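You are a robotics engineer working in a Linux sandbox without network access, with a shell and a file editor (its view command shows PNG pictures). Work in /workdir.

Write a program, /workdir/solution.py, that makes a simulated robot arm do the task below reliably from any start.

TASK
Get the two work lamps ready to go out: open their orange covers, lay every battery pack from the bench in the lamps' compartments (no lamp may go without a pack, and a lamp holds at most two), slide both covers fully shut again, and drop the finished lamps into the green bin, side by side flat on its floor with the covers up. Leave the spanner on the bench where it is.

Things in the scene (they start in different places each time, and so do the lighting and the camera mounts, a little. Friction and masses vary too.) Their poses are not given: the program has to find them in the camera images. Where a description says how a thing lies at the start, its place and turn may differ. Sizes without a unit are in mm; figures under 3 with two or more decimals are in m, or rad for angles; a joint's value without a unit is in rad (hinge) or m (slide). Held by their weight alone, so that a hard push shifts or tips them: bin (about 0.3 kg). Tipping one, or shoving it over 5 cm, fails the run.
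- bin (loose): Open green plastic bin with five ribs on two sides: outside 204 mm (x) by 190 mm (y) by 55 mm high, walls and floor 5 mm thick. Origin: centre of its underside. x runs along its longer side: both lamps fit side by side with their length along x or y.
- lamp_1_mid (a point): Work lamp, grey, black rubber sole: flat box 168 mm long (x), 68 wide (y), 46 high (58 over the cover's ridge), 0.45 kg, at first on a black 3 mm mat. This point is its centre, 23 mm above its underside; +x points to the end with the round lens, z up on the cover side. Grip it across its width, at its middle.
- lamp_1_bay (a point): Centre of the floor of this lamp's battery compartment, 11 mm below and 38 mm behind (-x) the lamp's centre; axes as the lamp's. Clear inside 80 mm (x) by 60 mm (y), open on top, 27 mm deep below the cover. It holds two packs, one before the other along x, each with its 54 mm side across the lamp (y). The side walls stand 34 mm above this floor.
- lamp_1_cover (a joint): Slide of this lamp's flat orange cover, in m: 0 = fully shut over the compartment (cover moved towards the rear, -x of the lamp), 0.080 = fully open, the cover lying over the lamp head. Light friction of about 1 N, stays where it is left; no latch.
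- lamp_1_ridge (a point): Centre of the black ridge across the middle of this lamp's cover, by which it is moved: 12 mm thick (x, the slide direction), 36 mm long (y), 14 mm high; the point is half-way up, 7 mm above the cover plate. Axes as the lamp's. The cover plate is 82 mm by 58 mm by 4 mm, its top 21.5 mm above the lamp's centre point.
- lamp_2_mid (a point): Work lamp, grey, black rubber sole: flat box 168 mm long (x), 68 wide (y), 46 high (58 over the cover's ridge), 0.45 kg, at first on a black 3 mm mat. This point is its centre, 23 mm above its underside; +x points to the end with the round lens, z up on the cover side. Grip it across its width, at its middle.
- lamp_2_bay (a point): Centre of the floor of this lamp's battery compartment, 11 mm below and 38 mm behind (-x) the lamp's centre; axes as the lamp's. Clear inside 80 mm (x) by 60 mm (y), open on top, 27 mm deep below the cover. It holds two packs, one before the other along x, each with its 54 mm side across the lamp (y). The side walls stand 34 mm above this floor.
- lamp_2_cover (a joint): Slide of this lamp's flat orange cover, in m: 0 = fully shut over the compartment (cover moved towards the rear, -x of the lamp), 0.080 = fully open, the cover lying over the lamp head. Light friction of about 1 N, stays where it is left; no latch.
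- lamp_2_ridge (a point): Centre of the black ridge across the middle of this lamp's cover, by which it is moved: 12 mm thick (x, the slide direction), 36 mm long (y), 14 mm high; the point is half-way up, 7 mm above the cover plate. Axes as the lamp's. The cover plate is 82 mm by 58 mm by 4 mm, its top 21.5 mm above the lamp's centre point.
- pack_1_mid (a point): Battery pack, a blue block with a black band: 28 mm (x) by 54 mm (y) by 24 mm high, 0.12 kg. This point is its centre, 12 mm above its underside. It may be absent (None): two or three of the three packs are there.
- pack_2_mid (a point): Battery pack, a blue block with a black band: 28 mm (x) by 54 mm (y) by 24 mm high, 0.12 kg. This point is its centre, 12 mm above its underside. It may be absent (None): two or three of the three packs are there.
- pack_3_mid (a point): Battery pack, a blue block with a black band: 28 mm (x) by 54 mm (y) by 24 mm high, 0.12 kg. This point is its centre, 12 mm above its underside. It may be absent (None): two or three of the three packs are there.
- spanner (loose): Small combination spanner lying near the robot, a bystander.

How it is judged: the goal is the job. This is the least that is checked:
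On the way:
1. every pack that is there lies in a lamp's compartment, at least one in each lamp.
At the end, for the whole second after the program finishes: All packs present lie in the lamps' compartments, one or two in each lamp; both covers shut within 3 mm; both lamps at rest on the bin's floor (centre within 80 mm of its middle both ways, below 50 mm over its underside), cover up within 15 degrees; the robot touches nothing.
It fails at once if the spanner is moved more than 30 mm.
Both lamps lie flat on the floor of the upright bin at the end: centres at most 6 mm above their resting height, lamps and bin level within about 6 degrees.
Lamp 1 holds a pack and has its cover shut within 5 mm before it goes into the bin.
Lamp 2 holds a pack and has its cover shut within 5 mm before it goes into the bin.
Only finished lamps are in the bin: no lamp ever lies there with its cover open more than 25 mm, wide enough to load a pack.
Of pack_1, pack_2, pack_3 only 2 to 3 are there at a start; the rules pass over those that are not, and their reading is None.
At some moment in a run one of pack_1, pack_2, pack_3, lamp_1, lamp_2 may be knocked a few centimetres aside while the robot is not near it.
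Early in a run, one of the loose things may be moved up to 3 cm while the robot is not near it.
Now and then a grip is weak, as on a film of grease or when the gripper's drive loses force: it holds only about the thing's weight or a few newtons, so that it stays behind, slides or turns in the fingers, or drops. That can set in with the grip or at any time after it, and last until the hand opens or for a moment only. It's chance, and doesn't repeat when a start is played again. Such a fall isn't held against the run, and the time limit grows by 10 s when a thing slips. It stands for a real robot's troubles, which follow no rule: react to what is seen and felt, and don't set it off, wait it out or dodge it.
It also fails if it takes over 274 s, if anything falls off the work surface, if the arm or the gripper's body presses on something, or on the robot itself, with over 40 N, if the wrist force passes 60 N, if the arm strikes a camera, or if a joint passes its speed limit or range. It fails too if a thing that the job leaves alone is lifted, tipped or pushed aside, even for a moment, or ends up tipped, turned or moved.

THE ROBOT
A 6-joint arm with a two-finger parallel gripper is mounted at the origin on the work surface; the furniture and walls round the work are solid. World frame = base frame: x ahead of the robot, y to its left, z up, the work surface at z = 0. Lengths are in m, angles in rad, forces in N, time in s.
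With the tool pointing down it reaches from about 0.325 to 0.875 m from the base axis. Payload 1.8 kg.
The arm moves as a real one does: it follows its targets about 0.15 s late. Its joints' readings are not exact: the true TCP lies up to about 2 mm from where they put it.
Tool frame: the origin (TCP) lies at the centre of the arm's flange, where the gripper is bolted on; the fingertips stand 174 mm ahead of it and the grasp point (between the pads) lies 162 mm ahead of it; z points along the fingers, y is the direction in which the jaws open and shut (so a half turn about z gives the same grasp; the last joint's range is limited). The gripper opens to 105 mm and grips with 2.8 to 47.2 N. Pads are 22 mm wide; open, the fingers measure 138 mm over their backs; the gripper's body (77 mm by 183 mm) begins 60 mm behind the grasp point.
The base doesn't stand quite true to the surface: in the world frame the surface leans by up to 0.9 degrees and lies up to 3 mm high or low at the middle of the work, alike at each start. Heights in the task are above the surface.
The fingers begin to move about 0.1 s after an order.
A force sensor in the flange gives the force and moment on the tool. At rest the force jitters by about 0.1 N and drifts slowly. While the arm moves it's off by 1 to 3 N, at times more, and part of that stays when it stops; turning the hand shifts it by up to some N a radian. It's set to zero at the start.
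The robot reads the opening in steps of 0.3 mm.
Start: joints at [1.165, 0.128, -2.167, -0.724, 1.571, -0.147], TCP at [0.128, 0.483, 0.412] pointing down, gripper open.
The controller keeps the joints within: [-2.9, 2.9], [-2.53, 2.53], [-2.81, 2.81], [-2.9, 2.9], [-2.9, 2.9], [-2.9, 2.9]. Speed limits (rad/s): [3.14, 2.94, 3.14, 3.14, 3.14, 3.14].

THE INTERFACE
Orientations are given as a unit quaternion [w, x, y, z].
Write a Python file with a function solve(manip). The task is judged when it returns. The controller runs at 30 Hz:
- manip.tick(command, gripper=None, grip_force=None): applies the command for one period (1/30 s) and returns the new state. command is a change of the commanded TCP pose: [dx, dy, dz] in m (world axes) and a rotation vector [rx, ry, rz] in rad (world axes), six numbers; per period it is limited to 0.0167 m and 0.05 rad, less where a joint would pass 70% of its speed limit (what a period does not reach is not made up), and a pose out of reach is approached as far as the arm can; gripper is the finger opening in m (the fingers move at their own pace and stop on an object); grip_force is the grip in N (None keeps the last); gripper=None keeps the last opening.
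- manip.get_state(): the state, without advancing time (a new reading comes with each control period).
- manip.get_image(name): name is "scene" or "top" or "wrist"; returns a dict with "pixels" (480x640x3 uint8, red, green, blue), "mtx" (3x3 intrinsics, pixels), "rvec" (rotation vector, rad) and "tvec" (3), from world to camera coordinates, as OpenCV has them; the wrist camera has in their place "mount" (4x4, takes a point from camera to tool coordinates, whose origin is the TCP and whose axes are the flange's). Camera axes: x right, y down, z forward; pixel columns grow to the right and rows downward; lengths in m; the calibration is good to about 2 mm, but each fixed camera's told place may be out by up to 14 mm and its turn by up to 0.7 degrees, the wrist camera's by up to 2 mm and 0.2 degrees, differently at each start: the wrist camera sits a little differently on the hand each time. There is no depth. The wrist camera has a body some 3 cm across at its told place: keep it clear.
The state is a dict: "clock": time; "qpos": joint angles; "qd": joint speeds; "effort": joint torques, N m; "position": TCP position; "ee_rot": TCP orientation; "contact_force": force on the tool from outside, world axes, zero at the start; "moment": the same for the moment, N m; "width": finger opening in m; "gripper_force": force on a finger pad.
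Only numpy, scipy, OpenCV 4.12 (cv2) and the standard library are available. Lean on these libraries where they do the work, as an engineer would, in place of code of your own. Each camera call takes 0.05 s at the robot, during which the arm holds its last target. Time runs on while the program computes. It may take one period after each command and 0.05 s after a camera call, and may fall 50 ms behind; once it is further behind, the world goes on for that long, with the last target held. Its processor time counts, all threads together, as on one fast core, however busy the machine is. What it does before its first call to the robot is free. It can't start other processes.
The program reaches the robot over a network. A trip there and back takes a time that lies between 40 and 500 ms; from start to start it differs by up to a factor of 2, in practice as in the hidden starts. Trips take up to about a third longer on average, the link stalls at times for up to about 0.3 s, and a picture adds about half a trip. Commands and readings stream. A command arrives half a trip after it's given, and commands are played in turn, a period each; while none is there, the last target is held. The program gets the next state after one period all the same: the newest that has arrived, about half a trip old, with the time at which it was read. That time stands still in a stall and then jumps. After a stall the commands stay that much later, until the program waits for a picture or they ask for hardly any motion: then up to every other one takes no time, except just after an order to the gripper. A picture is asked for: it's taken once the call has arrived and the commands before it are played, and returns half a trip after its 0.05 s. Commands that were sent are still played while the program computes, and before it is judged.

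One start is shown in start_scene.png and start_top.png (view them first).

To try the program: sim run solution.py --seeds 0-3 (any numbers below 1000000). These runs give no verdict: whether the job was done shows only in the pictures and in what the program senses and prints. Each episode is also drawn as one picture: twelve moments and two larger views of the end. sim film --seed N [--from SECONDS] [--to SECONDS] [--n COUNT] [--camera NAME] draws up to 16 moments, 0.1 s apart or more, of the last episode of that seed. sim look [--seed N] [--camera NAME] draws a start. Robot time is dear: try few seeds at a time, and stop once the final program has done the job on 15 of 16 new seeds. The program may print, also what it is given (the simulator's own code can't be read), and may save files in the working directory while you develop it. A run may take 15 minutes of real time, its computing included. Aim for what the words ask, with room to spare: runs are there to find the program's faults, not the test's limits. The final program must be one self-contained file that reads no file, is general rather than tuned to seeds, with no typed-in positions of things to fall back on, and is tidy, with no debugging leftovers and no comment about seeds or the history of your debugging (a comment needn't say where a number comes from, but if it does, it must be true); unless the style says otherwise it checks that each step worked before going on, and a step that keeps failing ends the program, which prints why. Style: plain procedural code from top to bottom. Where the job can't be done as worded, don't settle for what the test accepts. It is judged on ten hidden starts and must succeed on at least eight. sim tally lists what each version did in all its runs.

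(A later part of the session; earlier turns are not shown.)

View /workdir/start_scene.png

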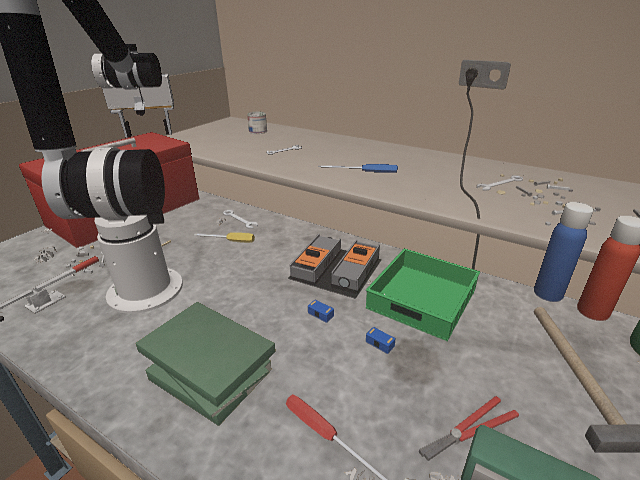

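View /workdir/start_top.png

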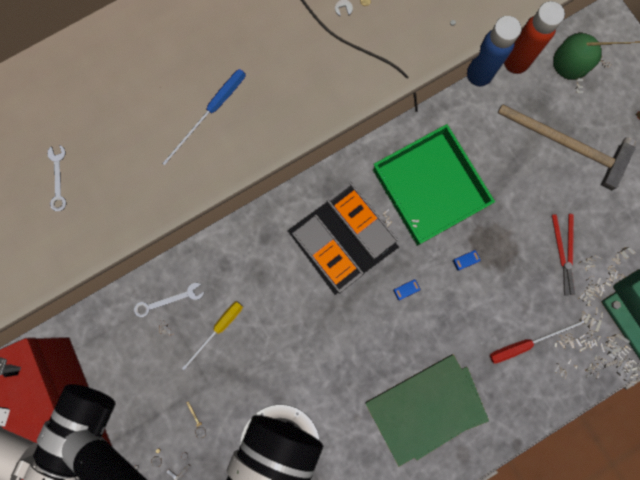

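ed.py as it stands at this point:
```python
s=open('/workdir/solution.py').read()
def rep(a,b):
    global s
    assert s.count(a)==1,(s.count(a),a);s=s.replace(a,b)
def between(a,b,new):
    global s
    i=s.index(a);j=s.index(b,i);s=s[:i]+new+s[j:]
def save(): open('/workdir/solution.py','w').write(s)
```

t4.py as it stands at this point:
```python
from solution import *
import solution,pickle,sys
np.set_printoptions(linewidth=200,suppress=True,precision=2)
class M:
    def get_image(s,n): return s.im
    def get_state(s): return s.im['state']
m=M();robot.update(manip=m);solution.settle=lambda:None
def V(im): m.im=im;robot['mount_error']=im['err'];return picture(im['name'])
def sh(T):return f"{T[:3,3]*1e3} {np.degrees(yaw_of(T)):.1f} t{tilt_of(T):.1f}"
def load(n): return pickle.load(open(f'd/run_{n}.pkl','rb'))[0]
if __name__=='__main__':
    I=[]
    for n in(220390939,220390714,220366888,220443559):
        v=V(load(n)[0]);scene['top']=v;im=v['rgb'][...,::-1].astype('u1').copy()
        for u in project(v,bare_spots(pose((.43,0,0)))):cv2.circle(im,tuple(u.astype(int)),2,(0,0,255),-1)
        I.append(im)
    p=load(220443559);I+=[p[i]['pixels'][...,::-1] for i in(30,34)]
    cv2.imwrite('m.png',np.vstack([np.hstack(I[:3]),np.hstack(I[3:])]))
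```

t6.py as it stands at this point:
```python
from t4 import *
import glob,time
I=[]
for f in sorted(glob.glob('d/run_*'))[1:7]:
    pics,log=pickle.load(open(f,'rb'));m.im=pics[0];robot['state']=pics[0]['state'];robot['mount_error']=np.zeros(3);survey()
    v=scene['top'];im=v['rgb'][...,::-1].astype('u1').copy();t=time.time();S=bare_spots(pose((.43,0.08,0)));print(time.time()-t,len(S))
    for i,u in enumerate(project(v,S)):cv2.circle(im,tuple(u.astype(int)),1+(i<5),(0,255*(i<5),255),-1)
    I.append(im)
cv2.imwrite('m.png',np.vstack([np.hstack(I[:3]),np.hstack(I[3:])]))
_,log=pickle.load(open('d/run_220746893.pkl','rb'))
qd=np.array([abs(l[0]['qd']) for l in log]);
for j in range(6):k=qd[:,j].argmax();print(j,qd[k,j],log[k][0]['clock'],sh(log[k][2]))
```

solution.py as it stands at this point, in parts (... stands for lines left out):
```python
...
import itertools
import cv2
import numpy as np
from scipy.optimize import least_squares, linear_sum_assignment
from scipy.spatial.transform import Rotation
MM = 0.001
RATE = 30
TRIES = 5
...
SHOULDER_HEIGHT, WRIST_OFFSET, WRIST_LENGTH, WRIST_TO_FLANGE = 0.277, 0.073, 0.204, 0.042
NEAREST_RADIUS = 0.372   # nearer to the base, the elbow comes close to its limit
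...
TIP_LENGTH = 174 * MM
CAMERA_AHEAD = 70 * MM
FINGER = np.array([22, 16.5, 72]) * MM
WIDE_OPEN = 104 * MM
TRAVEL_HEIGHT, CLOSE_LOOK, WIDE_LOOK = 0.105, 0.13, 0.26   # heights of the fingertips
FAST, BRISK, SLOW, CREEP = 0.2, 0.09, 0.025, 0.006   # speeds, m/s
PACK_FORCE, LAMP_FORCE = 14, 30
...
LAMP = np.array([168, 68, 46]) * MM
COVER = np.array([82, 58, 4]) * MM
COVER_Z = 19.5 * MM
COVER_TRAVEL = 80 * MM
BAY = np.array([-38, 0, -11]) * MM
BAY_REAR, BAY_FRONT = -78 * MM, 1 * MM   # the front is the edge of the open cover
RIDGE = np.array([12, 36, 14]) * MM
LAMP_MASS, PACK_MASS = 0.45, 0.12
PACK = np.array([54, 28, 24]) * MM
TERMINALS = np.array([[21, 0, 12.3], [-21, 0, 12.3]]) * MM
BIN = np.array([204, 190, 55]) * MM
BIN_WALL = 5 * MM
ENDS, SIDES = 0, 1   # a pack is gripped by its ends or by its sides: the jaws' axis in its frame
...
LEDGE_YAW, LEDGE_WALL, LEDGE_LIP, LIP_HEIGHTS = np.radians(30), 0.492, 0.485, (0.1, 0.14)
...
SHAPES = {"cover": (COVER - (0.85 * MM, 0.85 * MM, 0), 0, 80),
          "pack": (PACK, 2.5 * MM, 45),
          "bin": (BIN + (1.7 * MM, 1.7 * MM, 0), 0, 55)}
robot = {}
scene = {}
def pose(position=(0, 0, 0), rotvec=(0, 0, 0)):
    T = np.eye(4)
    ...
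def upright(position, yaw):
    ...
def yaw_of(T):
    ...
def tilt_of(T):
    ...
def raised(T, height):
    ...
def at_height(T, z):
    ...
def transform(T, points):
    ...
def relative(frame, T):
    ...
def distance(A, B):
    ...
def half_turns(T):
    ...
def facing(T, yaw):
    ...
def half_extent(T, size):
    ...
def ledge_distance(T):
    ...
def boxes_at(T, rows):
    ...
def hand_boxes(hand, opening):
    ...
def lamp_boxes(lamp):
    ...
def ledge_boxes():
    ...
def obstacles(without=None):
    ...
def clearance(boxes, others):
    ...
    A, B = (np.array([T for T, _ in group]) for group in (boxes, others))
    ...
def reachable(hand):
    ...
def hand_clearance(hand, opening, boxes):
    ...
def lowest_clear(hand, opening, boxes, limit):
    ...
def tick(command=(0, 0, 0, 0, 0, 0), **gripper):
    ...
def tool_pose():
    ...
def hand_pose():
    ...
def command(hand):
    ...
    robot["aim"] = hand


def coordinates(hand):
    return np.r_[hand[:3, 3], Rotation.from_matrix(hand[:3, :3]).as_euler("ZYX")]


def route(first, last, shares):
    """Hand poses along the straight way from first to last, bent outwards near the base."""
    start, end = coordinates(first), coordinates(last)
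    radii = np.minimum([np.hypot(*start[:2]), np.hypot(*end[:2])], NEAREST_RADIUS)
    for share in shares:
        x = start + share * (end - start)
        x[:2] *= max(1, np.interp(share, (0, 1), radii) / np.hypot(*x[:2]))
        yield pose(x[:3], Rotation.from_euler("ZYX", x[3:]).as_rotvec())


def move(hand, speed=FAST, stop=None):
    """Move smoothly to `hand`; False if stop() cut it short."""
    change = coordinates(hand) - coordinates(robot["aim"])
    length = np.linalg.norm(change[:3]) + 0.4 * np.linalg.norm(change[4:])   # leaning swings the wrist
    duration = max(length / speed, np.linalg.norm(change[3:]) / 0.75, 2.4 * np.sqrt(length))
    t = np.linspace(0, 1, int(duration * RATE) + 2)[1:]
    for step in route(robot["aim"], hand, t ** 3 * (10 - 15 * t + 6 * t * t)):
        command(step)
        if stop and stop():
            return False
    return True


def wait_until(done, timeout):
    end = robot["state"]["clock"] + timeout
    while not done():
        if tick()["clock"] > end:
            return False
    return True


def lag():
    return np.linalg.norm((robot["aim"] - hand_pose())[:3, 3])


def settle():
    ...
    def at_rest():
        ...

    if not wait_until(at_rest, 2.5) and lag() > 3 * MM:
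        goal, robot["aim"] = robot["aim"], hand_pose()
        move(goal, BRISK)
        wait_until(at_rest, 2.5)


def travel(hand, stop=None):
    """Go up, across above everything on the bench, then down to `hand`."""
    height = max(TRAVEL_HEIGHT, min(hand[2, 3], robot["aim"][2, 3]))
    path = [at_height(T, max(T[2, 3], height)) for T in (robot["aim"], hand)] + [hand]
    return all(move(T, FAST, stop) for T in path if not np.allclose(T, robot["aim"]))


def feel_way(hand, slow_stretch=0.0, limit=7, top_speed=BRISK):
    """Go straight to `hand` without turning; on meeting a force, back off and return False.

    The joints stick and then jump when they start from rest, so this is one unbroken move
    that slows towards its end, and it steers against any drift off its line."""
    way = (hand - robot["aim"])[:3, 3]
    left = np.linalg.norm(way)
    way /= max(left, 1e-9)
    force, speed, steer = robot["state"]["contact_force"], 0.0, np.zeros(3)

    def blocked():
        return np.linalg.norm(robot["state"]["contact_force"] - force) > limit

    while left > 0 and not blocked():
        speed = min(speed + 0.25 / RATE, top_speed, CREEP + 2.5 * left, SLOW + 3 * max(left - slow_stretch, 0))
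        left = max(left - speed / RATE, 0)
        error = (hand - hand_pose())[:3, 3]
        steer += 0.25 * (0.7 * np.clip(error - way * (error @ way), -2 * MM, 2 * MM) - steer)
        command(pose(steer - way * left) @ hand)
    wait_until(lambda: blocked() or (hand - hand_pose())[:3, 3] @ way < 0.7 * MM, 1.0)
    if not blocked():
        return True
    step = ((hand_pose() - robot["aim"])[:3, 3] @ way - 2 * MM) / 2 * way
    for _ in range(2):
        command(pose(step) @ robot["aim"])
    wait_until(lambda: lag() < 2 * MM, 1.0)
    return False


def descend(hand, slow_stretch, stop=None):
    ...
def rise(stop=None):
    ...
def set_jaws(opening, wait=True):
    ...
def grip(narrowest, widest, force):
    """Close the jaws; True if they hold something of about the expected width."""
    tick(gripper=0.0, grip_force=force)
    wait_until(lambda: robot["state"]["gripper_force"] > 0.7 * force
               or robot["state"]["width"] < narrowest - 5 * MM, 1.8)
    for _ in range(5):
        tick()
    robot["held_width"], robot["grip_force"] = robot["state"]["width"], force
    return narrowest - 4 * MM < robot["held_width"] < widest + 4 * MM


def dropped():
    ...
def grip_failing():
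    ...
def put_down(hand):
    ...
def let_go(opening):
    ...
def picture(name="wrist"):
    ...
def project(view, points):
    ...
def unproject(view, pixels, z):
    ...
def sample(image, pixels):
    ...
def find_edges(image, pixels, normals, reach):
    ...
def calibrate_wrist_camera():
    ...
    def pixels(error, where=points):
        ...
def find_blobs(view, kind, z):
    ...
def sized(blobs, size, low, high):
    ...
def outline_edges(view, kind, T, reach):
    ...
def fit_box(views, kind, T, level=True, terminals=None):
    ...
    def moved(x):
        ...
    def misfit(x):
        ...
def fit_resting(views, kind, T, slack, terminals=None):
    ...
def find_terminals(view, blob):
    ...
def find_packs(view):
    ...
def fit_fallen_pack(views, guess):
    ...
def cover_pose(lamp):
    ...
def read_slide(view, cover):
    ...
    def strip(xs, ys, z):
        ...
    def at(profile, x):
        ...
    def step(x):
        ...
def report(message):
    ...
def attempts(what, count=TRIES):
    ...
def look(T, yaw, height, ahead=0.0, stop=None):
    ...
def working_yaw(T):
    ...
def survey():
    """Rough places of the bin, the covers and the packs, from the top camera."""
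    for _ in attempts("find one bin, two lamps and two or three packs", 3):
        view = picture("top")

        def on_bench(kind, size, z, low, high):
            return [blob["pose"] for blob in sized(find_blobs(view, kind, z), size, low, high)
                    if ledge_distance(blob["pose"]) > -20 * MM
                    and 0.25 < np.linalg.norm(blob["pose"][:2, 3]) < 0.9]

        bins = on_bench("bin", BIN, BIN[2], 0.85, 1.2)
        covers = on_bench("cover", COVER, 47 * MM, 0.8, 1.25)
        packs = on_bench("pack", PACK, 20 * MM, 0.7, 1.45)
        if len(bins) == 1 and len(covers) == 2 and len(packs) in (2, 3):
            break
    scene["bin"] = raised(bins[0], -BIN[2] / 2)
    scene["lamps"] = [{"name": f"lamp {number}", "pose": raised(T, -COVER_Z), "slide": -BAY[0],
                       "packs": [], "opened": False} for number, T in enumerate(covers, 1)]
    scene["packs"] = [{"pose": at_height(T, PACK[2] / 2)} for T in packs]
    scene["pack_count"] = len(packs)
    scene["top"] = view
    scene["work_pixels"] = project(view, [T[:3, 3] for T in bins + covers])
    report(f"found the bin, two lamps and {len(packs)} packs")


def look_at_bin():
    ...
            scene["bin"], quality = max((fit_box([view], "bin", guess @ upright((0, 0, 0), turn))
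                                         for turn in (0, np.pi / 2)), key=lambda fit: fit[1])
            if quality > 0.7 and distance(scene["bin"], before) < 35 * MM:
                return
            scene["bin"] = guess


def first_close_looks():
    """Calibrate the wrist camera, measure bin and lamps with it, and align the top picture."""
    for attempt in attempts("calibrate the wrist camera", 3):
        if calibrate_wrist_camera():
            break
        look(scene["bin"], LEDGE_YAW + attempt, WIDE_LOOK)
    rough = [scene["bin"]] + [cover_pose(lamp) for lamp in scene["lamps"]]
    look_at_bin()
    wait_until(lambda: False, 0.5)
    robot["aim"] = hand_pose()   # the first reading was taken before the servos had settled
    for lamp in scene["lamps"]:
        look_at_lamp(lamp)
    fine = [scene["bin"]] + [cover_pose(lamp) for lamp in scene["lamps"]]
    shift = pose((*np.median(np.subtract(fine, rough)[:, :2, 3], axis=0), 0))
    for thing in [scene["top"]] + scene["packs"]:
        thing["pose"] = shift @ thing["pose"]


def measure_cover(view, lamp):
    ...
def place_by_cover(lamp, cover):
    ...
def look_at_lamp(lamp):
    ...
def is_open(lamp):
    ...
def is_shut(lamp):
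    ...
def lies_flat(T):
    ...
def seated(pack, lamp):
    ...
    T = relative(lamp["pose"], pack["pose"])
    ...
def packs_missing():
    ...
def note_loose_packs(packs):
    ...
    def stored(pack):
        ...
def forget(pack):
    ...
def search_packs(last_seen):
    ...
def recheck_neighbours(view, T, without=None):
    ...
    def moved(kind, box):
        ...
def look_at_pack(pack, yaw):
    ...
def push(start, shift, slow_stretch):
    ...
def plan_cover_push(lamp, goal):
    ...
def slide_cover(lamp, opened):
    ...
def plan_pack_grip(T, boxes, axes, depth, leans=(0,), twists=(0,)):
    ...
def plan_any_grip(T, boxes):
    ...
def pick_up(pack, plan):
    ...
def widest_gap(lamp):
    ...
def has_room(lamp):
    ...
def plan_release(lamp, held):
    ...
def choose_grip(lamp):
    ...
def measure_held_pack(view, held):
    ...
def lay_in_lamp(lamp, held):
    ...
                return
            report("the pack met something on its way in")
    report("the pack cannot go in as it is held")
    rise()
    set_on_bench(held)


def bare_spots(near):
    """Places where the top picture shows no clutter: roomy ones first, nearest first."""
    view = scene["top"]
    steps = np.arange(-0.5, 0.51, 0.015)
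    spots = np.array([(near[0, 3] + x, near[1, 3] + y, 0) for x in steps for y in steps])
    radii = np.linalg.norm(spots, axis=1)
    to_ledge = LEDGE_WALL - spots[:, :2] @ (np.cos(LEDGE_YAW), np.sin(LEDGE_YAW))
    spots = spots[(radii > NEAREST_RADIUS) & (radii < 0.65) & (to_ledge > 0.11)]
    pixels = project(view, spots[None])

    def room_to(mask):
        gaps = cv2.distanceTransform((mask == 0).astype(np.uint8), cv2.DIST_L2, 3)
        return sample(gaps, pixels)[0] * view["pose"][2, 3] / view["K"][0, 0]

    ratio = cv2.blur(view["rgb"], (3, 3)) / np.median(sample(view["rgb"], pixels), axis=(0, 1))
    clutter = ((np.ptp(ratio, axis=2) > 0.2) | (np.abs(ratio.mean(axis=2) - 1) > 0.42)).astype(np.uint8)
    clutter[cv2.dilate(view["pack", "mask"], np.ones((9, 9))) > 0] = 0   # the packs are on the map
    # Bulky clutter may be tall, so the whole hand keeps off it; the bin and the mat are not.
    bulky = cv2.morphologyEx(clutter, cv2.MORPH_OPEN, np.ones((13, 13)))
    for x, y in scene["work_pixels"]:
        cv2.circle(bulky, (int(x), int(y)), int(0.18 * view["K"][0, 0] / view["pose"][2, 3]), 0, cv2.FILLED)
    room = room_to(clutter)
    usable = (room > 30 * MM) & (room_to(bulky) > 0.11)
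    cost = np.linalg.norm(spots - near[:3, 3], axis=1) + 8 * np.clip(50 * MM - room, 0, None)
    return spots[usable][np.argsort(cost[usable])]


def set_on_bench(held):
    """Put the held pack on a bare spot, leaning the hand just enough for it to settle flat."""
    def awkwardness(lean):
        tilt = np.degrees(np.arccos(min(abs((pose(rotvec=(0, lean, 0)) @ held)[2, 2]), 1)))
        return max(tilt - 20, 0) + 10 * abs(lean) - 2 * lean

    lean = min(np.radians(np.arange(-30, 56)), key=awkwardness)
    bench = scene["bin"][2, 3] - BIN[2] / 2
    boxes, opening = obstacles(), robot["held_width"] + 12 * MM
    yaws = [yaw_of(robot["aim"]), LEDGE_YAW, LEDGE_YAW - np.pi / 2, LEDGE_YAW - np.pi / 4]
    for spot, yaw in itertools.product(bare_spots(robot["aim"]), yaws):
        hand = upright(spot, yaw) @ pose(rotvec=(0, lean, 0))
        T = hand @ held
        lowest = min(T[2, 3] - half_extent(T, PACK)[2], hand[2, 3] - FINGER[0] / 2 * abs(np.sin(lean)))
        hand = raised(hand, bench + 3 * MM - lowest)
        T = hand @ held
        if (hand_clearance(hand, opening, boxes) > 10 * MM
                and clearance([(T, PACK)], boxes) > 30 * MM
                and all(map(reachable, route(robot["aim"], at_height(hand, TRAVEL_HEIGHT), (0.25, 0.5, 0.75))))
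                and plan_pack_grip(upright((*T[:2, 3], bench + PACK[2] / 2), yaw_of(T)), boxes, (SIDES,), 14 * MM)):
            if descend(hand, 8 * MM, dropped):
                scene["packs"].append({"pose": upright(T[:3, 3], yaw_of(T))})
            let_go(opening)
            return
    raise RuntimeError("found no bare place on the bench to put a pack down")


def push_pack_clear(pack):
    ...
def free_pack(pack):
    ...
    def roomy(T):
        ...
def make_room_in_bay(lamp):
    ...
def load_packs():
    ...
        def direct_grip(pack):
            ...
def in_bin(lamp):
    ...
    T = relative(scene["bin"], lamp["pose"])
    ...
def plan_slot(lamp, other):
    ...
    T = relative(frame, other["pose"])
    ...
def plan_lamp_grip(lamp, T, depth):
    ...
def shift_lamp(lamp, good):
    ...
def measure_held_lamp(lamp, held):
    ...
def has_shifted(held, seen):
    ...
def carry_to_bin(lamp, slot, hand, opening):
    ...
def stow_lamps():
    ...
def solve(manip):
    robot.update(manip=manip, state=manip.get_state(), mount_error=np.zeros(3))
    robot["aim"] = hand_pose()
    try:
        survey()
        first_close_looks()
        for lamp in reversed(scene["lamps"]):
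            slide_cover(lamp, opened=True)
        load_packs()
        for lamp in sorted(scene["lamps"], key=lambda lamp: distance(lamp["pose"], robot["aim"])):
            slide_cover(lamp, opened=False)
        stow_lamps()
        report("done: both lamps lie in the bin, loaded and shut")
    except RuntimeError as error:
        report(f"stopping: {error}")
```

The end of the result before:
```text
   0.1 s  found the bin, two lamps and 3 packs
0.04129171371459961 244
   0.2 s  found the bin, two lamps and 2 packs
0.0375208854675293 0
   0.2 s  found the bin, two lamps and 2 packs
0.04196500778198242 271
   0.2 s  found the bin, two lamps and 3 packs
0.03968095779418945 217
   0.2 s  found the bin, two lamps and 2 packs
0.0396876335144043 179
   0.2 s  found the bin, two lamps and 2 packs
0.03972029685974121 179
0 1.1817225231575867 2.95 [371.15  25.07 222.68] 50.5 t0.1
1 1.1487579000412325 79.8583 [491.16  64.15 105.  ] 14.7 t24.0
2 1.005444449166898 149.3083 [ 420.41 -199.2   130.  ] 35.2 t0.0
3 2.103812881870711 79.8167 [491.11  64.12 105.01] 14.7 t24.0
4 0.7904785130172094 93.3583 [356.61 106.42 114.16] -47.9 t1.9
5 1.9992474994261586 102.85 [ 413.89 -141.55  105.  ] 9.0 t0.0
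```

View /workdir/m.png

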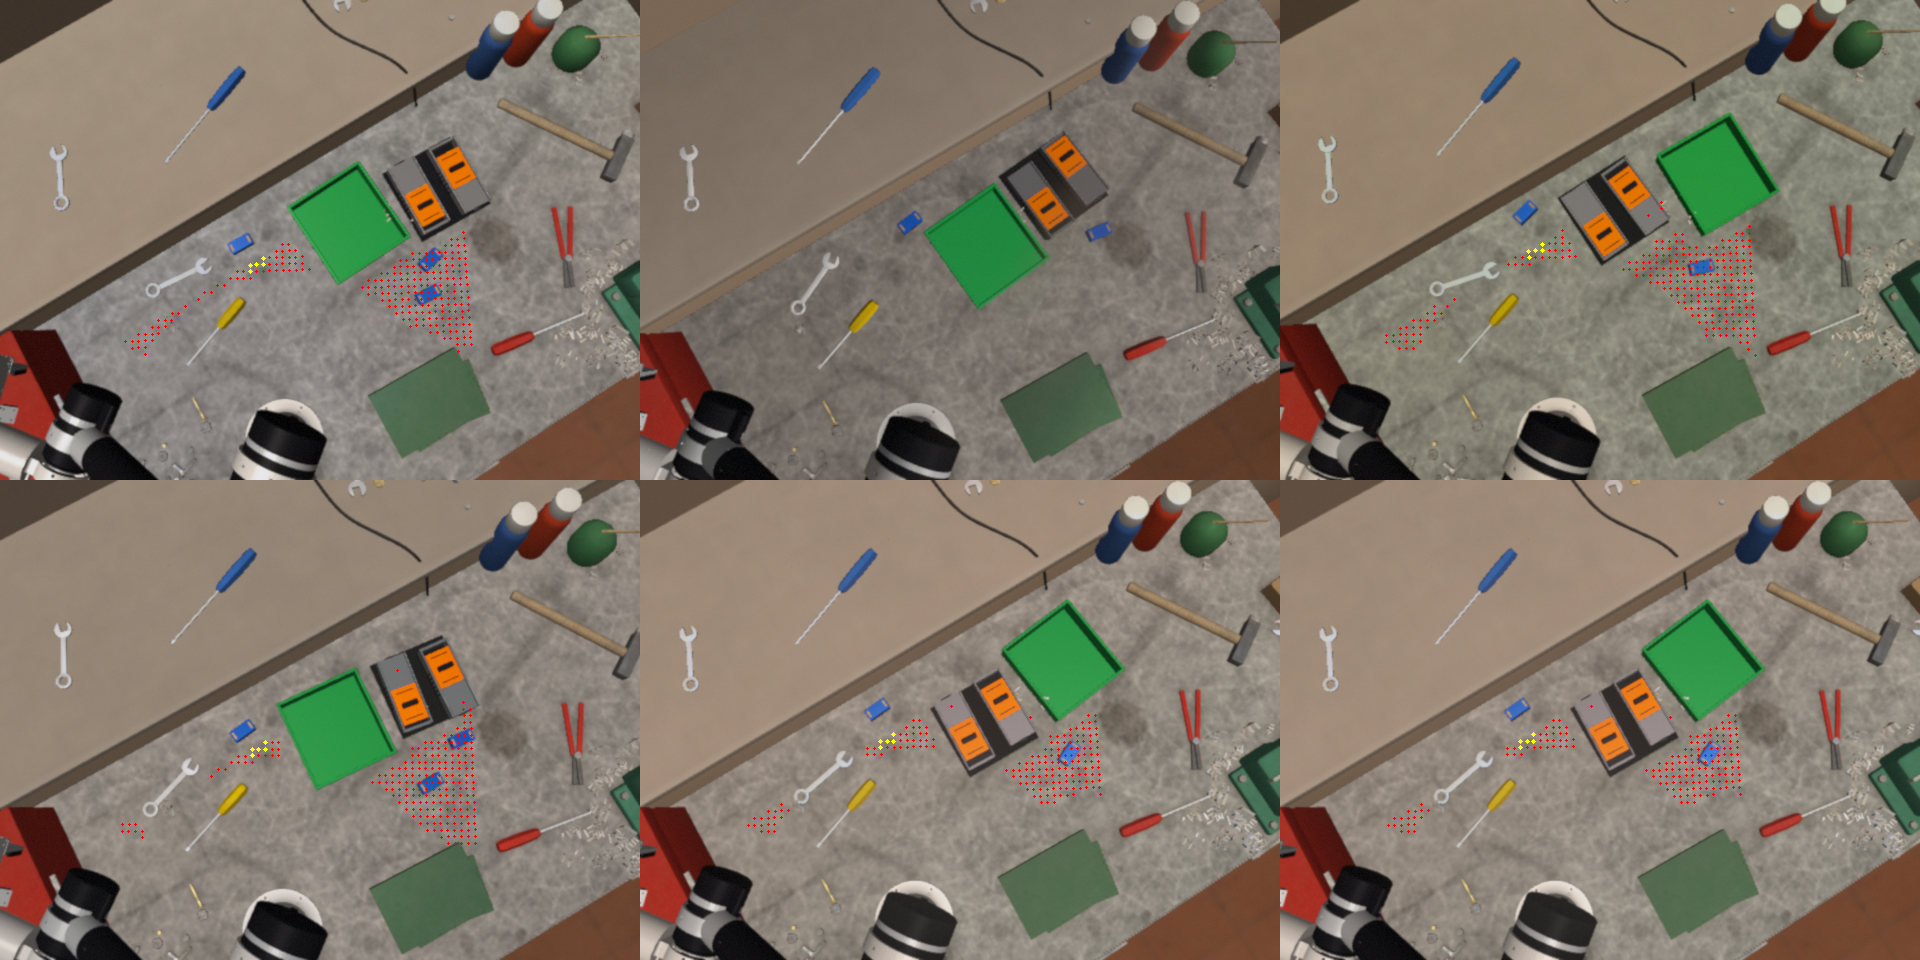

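```bash
cd /workdir; python3 - <<'E'
import sys;sys.path.insert(0,'/workdir')
from ed import *
between('def bare_spots','def set_on_bench','''def work_area():
    """Outline of the part of the bench that the job's things occupy, and so is free of clutter."""
    corners = np.array(list(itertools.product((-0.5, 0.5), (-0.5, 0.5), (0,))))
    points = [transform(scene["bin"], corners * BIN)]
    points += [transform(lamp["pose"], corners * LAMP) for lamp in scene["lamps"]]
    for T in (pack["pose"] for pack in scene["packs"]):
        inwards = upright((0, 0, 0), LEDGE_YAW)[:3, 0] * min(ledge_distance(T) - 0.14, 0)
        points.append([T[:3, 3], T[:3, 3] + inwards])
    return cv2.convexHull(np.vstack(points)[:, :2].astype(np.float32))


def bench_spots(near):
    """Places in the work area to put a pack down: near ones, well inside it, first."""
    steps = np.arange(-0.6, 0.6, 0.012)
    spots = np.array([(near[0, 3] + x, near[1, 3] + y, 0) for x in steps for y in steps])
    inside = np.array([cv2.pointPolygonTest(scene["work_area"], tuple(spot[:2]), True) for spot in spots])
    usable = (inside > -25 * MM) & (np.linalg.norm(spots, axis=1) > NEAREST_RADIUS)
    cost = (np.linalg.norm(spots - near[:3, 3], axis=1)
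            - np.minimum(inside, 30 * MM) - 20 * np.minimum(inside, 0))
    return spots[usable][np.argsort(cost[usable])]


''')
rep('''    for spot, yaw in itertools.product(bare_spots(robot["aim"]), yaws):
''','''    spots = (spot for spot in bench_spots(robot["aim"]) if ledge_distance(pose(spot)) > 0.1
             and clearance([(pose(spot), np.array([30, 30, 100]) * MM)], boxes) > 15 * MM)
    for spot, yaw in itertools.product(spots, yaws):
''')
rep('clearance([(T, PACK)], boxes) > 30 * MM','clearance([(T, PACK)], boxes) > 15 * MM')
rep('''    spots = (spot for spot in bench_spots(robot["aim"]) if ledge_distance(pose(spot)) > 0.1
             and clearance([(pose(spot), np.array([30, 30, 100]) * MM)], boxes) > 15 * MM)
    for spot, yaw in itertools.product(spots, yaws):
''','''    spots = (spot for spot in bench_spots(robot["aim"]) if ledge_distance(pose(spot)) > 0.1
             and clearance([(pose(spot), np.array([30, 30, 100]) * MM)], boxes) > 15 * MM)
    for spot, yaw in ((spot, yaw) for spot in spots for yaw in yaws):
''')
rep('on a bare spot','on a free spot');rep('found no bare place','found no free place')
rep('''    scene["top"] = view
    scene["work_pixels"] = project(view, [T[:3, 3] for T in bins + covers])
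''','')
rep('''    for thing in [scene["top"]] + scene["packs"]:
        thing["pose"] = shift @ thing["pose"]
''','''    for pack in scene["packs"]:
        pack["pose"] = shift @ pack["pose"]
''')
rep('and align the top picture.','and correct the packs\' places alike.')
rep('''        first_close_looks()
''','''        first_close_looks()
        scene["work_area"] = work_area()
''')
rep('''    duration = max(length / speed, np.linalg.norm(change[3:]) / 0.75, 2.4 * np.sqrt(length))''','''    swing = np.arctan2(hand[1, 3], hand[0, 3]) - np.arctan2(robot["aim"][1, 3], robot["aim"][0, 3])
    duration = max(length / speed, 2.4 * np.sqrt(length),
                   np.linalg.norm(change[3:]) / 0.75, abs(change[3] - swing) / 0.95)''')
save()
E
cat > t6.py <<'E'
from t4 import *
import glob,time
I=[]
for f in sorted(glob.glob('d/run_*'))[1:7]:
    pics,log=pickle.load(open(f,'rb'));m.im=pics[0];robot['state']=pics[0]['state'];robot['mount_error']=np.zeros(3);survey()
    for l in scene['lamps']: l['pose']=facing(l['pose'],.5)
    scene['work_area']=work_area()
    v=V(pics[0]);im=v['rgb'][...,::-1].astype('u1').copy()
    cv2.polylines(im,[project(v,np.c_[scene['work_area'][:,0],np.zeros(len(scene['work_area']))]).astype(int)],True,(0,255,255))
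    for p in list(scene['packs']):
      for side in (0,1):
        keep=scene['packs'];forget(p);t=time.time();T=p['pose']@pose(rotvec=(side*np.pi/2,0,0));pl=plan_any_grip(T,obstacles())
        if pl is None: print('none');scene['packs']=keep;continue
        t1=time.time()-t;robot['aim']=at_height(pl['hand'],.105);robot['held_width']=pl['width'];got=[]
        solution.descend=lambda h,*a:got.append(h);solution.let_go=lambda o:None
        set_on_bench(relative(pl['hand'],T));print(sh(pl['hand']),'->',sh(got[0]),round(t1,2),round(time.time()-t,2))
        cv2.line(im,*[tuple(project(v,h[:3,3]).astype(int)) for h in(T,got[0])],(255*side,0,255),2);scene['packs']=keep
    I.append(im)
cv2.imwrite('m.png',np.vstack([np.hstack(I[:3]),np.hstack(I[3:])]))
E
python3 t6.py
```

View /workdir/m.png

```text
   0.1 s  found the bin, two lamps and 3 packs
[ 315.04 -325.37   10.  ] 25.9 t0.0 -> [ 351.04 -277.37   13.  ] -60.0 t0.0 0.0 0.03
[ 315.04 -325.37   12.  ] 25.9 t0.0 -> [ 303.04 -337.37   20.86] -60.0 t55.0 0.0 0.28
[ 394.23 -334.91   10.  ] -47.4 t0.0 -> [ 382.23 -322.91   13.  ] -60.0 t0.0 0.01 0.03
[ 394.23 -334.91   12.  ] 42.6 t0.0 -> [ 370.23 -382.91   20.86] -60.0 t55.0 0.0 0.29
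[443.83  95.09  10.  ] 27.9 t0.0 -> [419.83  35.09  13.  ] 27.9 t0.0 0.0 0.03
Traceback (most recent call last):
  File "/workdir/t6.py", line 16, in <module>
    set_on_bench(relative(pl['hand'],T));print(sh(pl['hand']),'->',sh(got[0]),round(t1,2),round(time.time()-t,2))
    ~~~~~~~~~~~~^^^^^^^^^^^^^^^^^^^^^^^^
  File "/workdir/solution.py", line 1053, in set_on_bench
    raise RuntimeError("found no free place on the bench to put a pack down")
RuntimeError: found no free place on the bench to put a pack down
```

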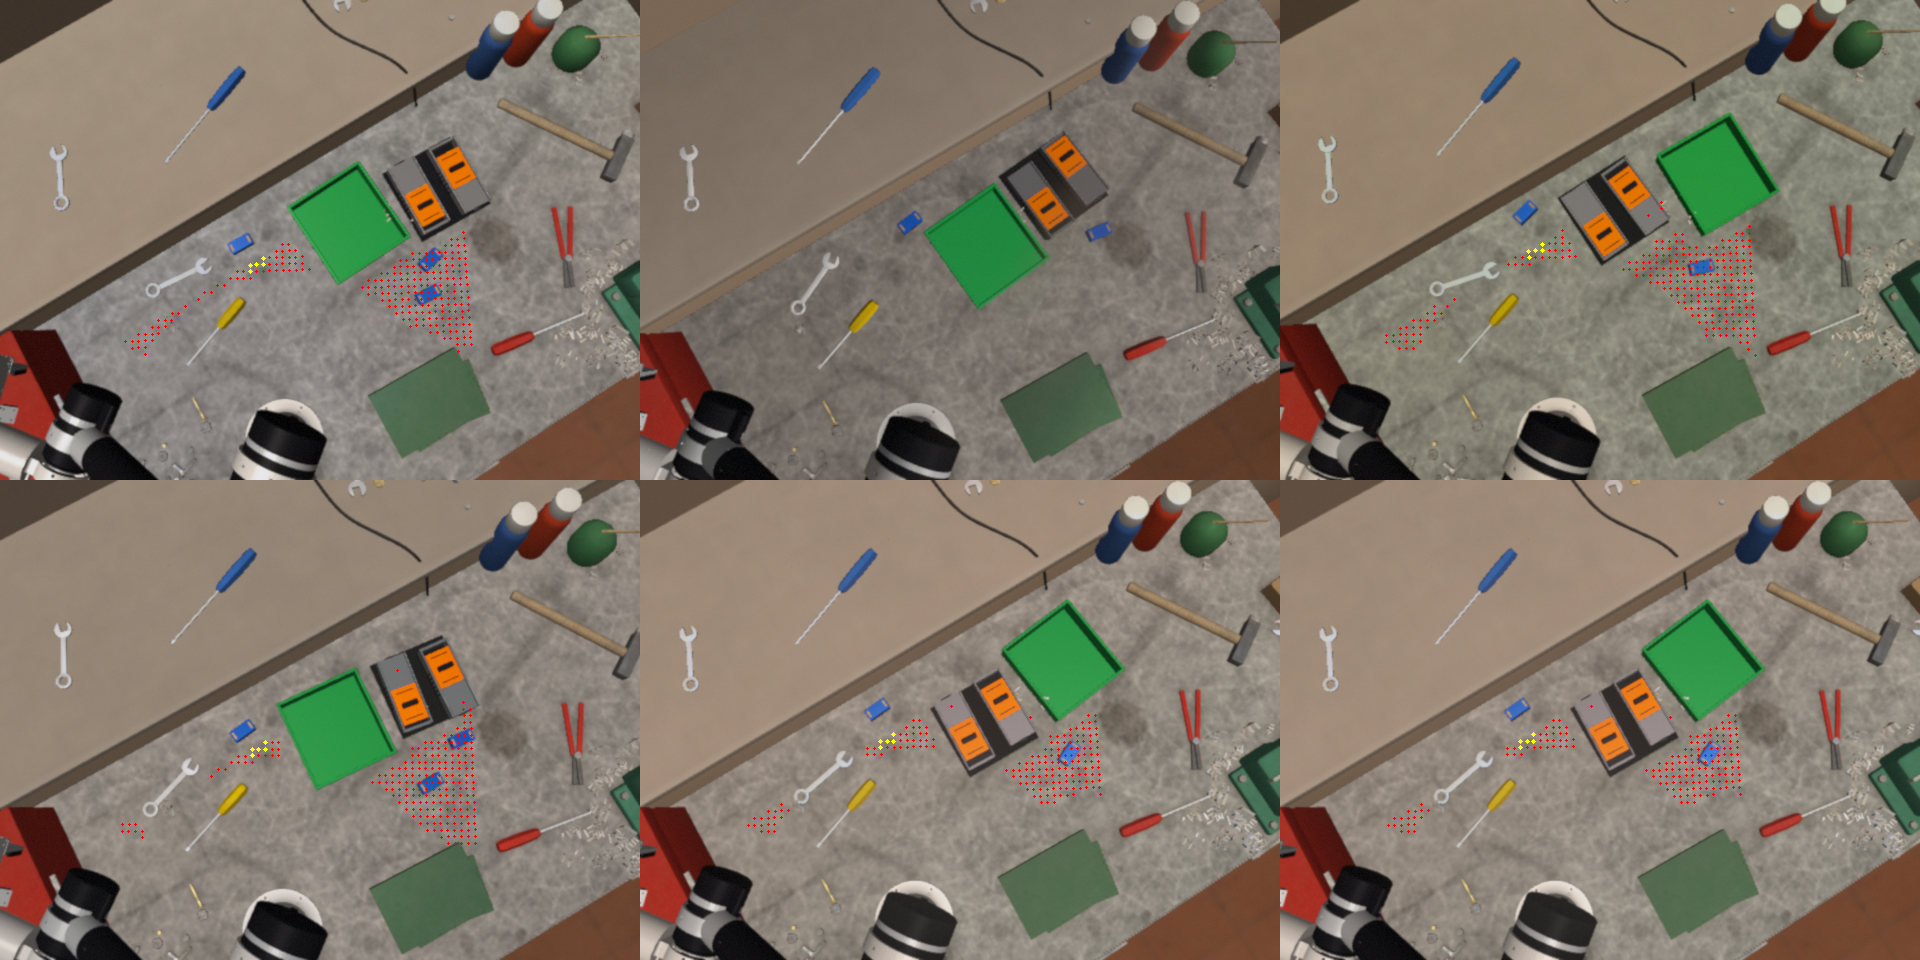

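```bash
cd /workdir; python3 - <<'E'
import sys;sys.path.insert(0,'/workdir')
from ed import *
between('def travel(','def feel_way','''def travel(hand, stop=None):
    """Go up, then upright across everything on the bench, then down to `hand`."""
    height = max(TRAVEL_HEIGHT, min(hand[2, 3], robot["aim"][2, 3]))
    first, last = (at_height(T, max(T[2, 3], height)) for T in (robot["aim"], hand))
    straightened = [upright(T[:3, 3], yaw_of(T)) if tilt_of(T) > 5 else T for T in (first, last)]
    return all(move(T, FAST, stop) for T in (first, *straightened, last, hand)
               if not np.allclose(T, robot["aim"]))


''')
between('def route(','def wait_until','''def move(hand, speed=FAST, stop=None):
    """Smooth straight move, bent outwards near the base; False if stop() cut it short."""
    start, end = coordinates(robot["aim"]), coordinates(hand)
    change = end - start
    length = np.linalg.norm(change[:3]) + 0.4 * np.linalg.norm(change[4:])   # leaning swings the wrist
    swing = np.arctan2(end[1], end[0]) - np.arctan2(start[1], start[0])
    duration = max(length / speed, 2.4 * np.sqrt(length),
                   np.linalg.norm(change[3:]) / 0.75, abs(change[3] - swing) / 0.95)
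    radii = np.minimum([np.hypot(*start[:2]), np.hypot(*end[:2])], NEAREST_RADIUS)
    for t in np.linspace(0, 1, int(duration * RATE) + 2)[1:]:
        share = t ** 3 * (10 - 15 * t + 6 * t * t)
        x = start + share * change
        x[:2] *= max(1, np.interp(share, (0, 1), radii) / np.hypot(*x[:2]))
        command(pose(x[:3], Rotation.from_euler("ZYX", x[3:]).as_rotvec()))
        if stop and stop():
            return False
    return True


''')
rep('''                and all(map(reachable, route(robot["aim"], at_height(hand, TRAVEL_HEIGHT), (0.25, 0.5, 0.75))))
''','')
save()
E
wc solution.py; grep -c "^def " solution.py; grep "^def " solution.py | sort | uniq -d; python3 t6.py
```

View /workdir/m.png

```text
 1316  7512 58407 solution.py
105
   0.1 s  found the bin, two lamps and 3 packs
[ 315.04 -325.37   10.  ] 25.9 t0.0 -> [ 351.04 -277.37   13.  ] -60.0 t0.0 0.0 0.03
[ 315.04 -325.37   12.  ] 25.9 t0.0 -> [ 303.04 -337.37   20.86] -60.0 t55.0 0.0 0.27
[ 394.23 -334.91   10.  ] -47.4 t0.0 -> [ 382.23 -322.91   13.  ] -60.0 t0.0 0.01 0.03
[ 394.23 -334.91   12.  ] 42.6 t0.0 -> [ 370.23 -382.91   20.86] -60.0 t55.0 0.0 0.29
[443.83  95.09  10.  ] 27.9 t0.0 -> [419.83  35.09  13.  ] 27.9 t0.0 0.0 0.03
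Traceback (most recent call last):
  File "/workdir/t6.py", line 16, in <module>
    set_on_bench(relative(pl['hand'],T));print(sh(pl['hand']),'->',sh(got[0]),round(t1,2),round(time.time()-t,2))
    ~~~~~~~~~~~~^^^^^^^^^^^^^^^^^^^^^^^^
  File "/workdir/solution.py", line 1048, in set_on_bench
    raise RuntimeError("found no free place on the bench to put a pack down")
RuntimeError: found no free place on the bench to put a pack down
```

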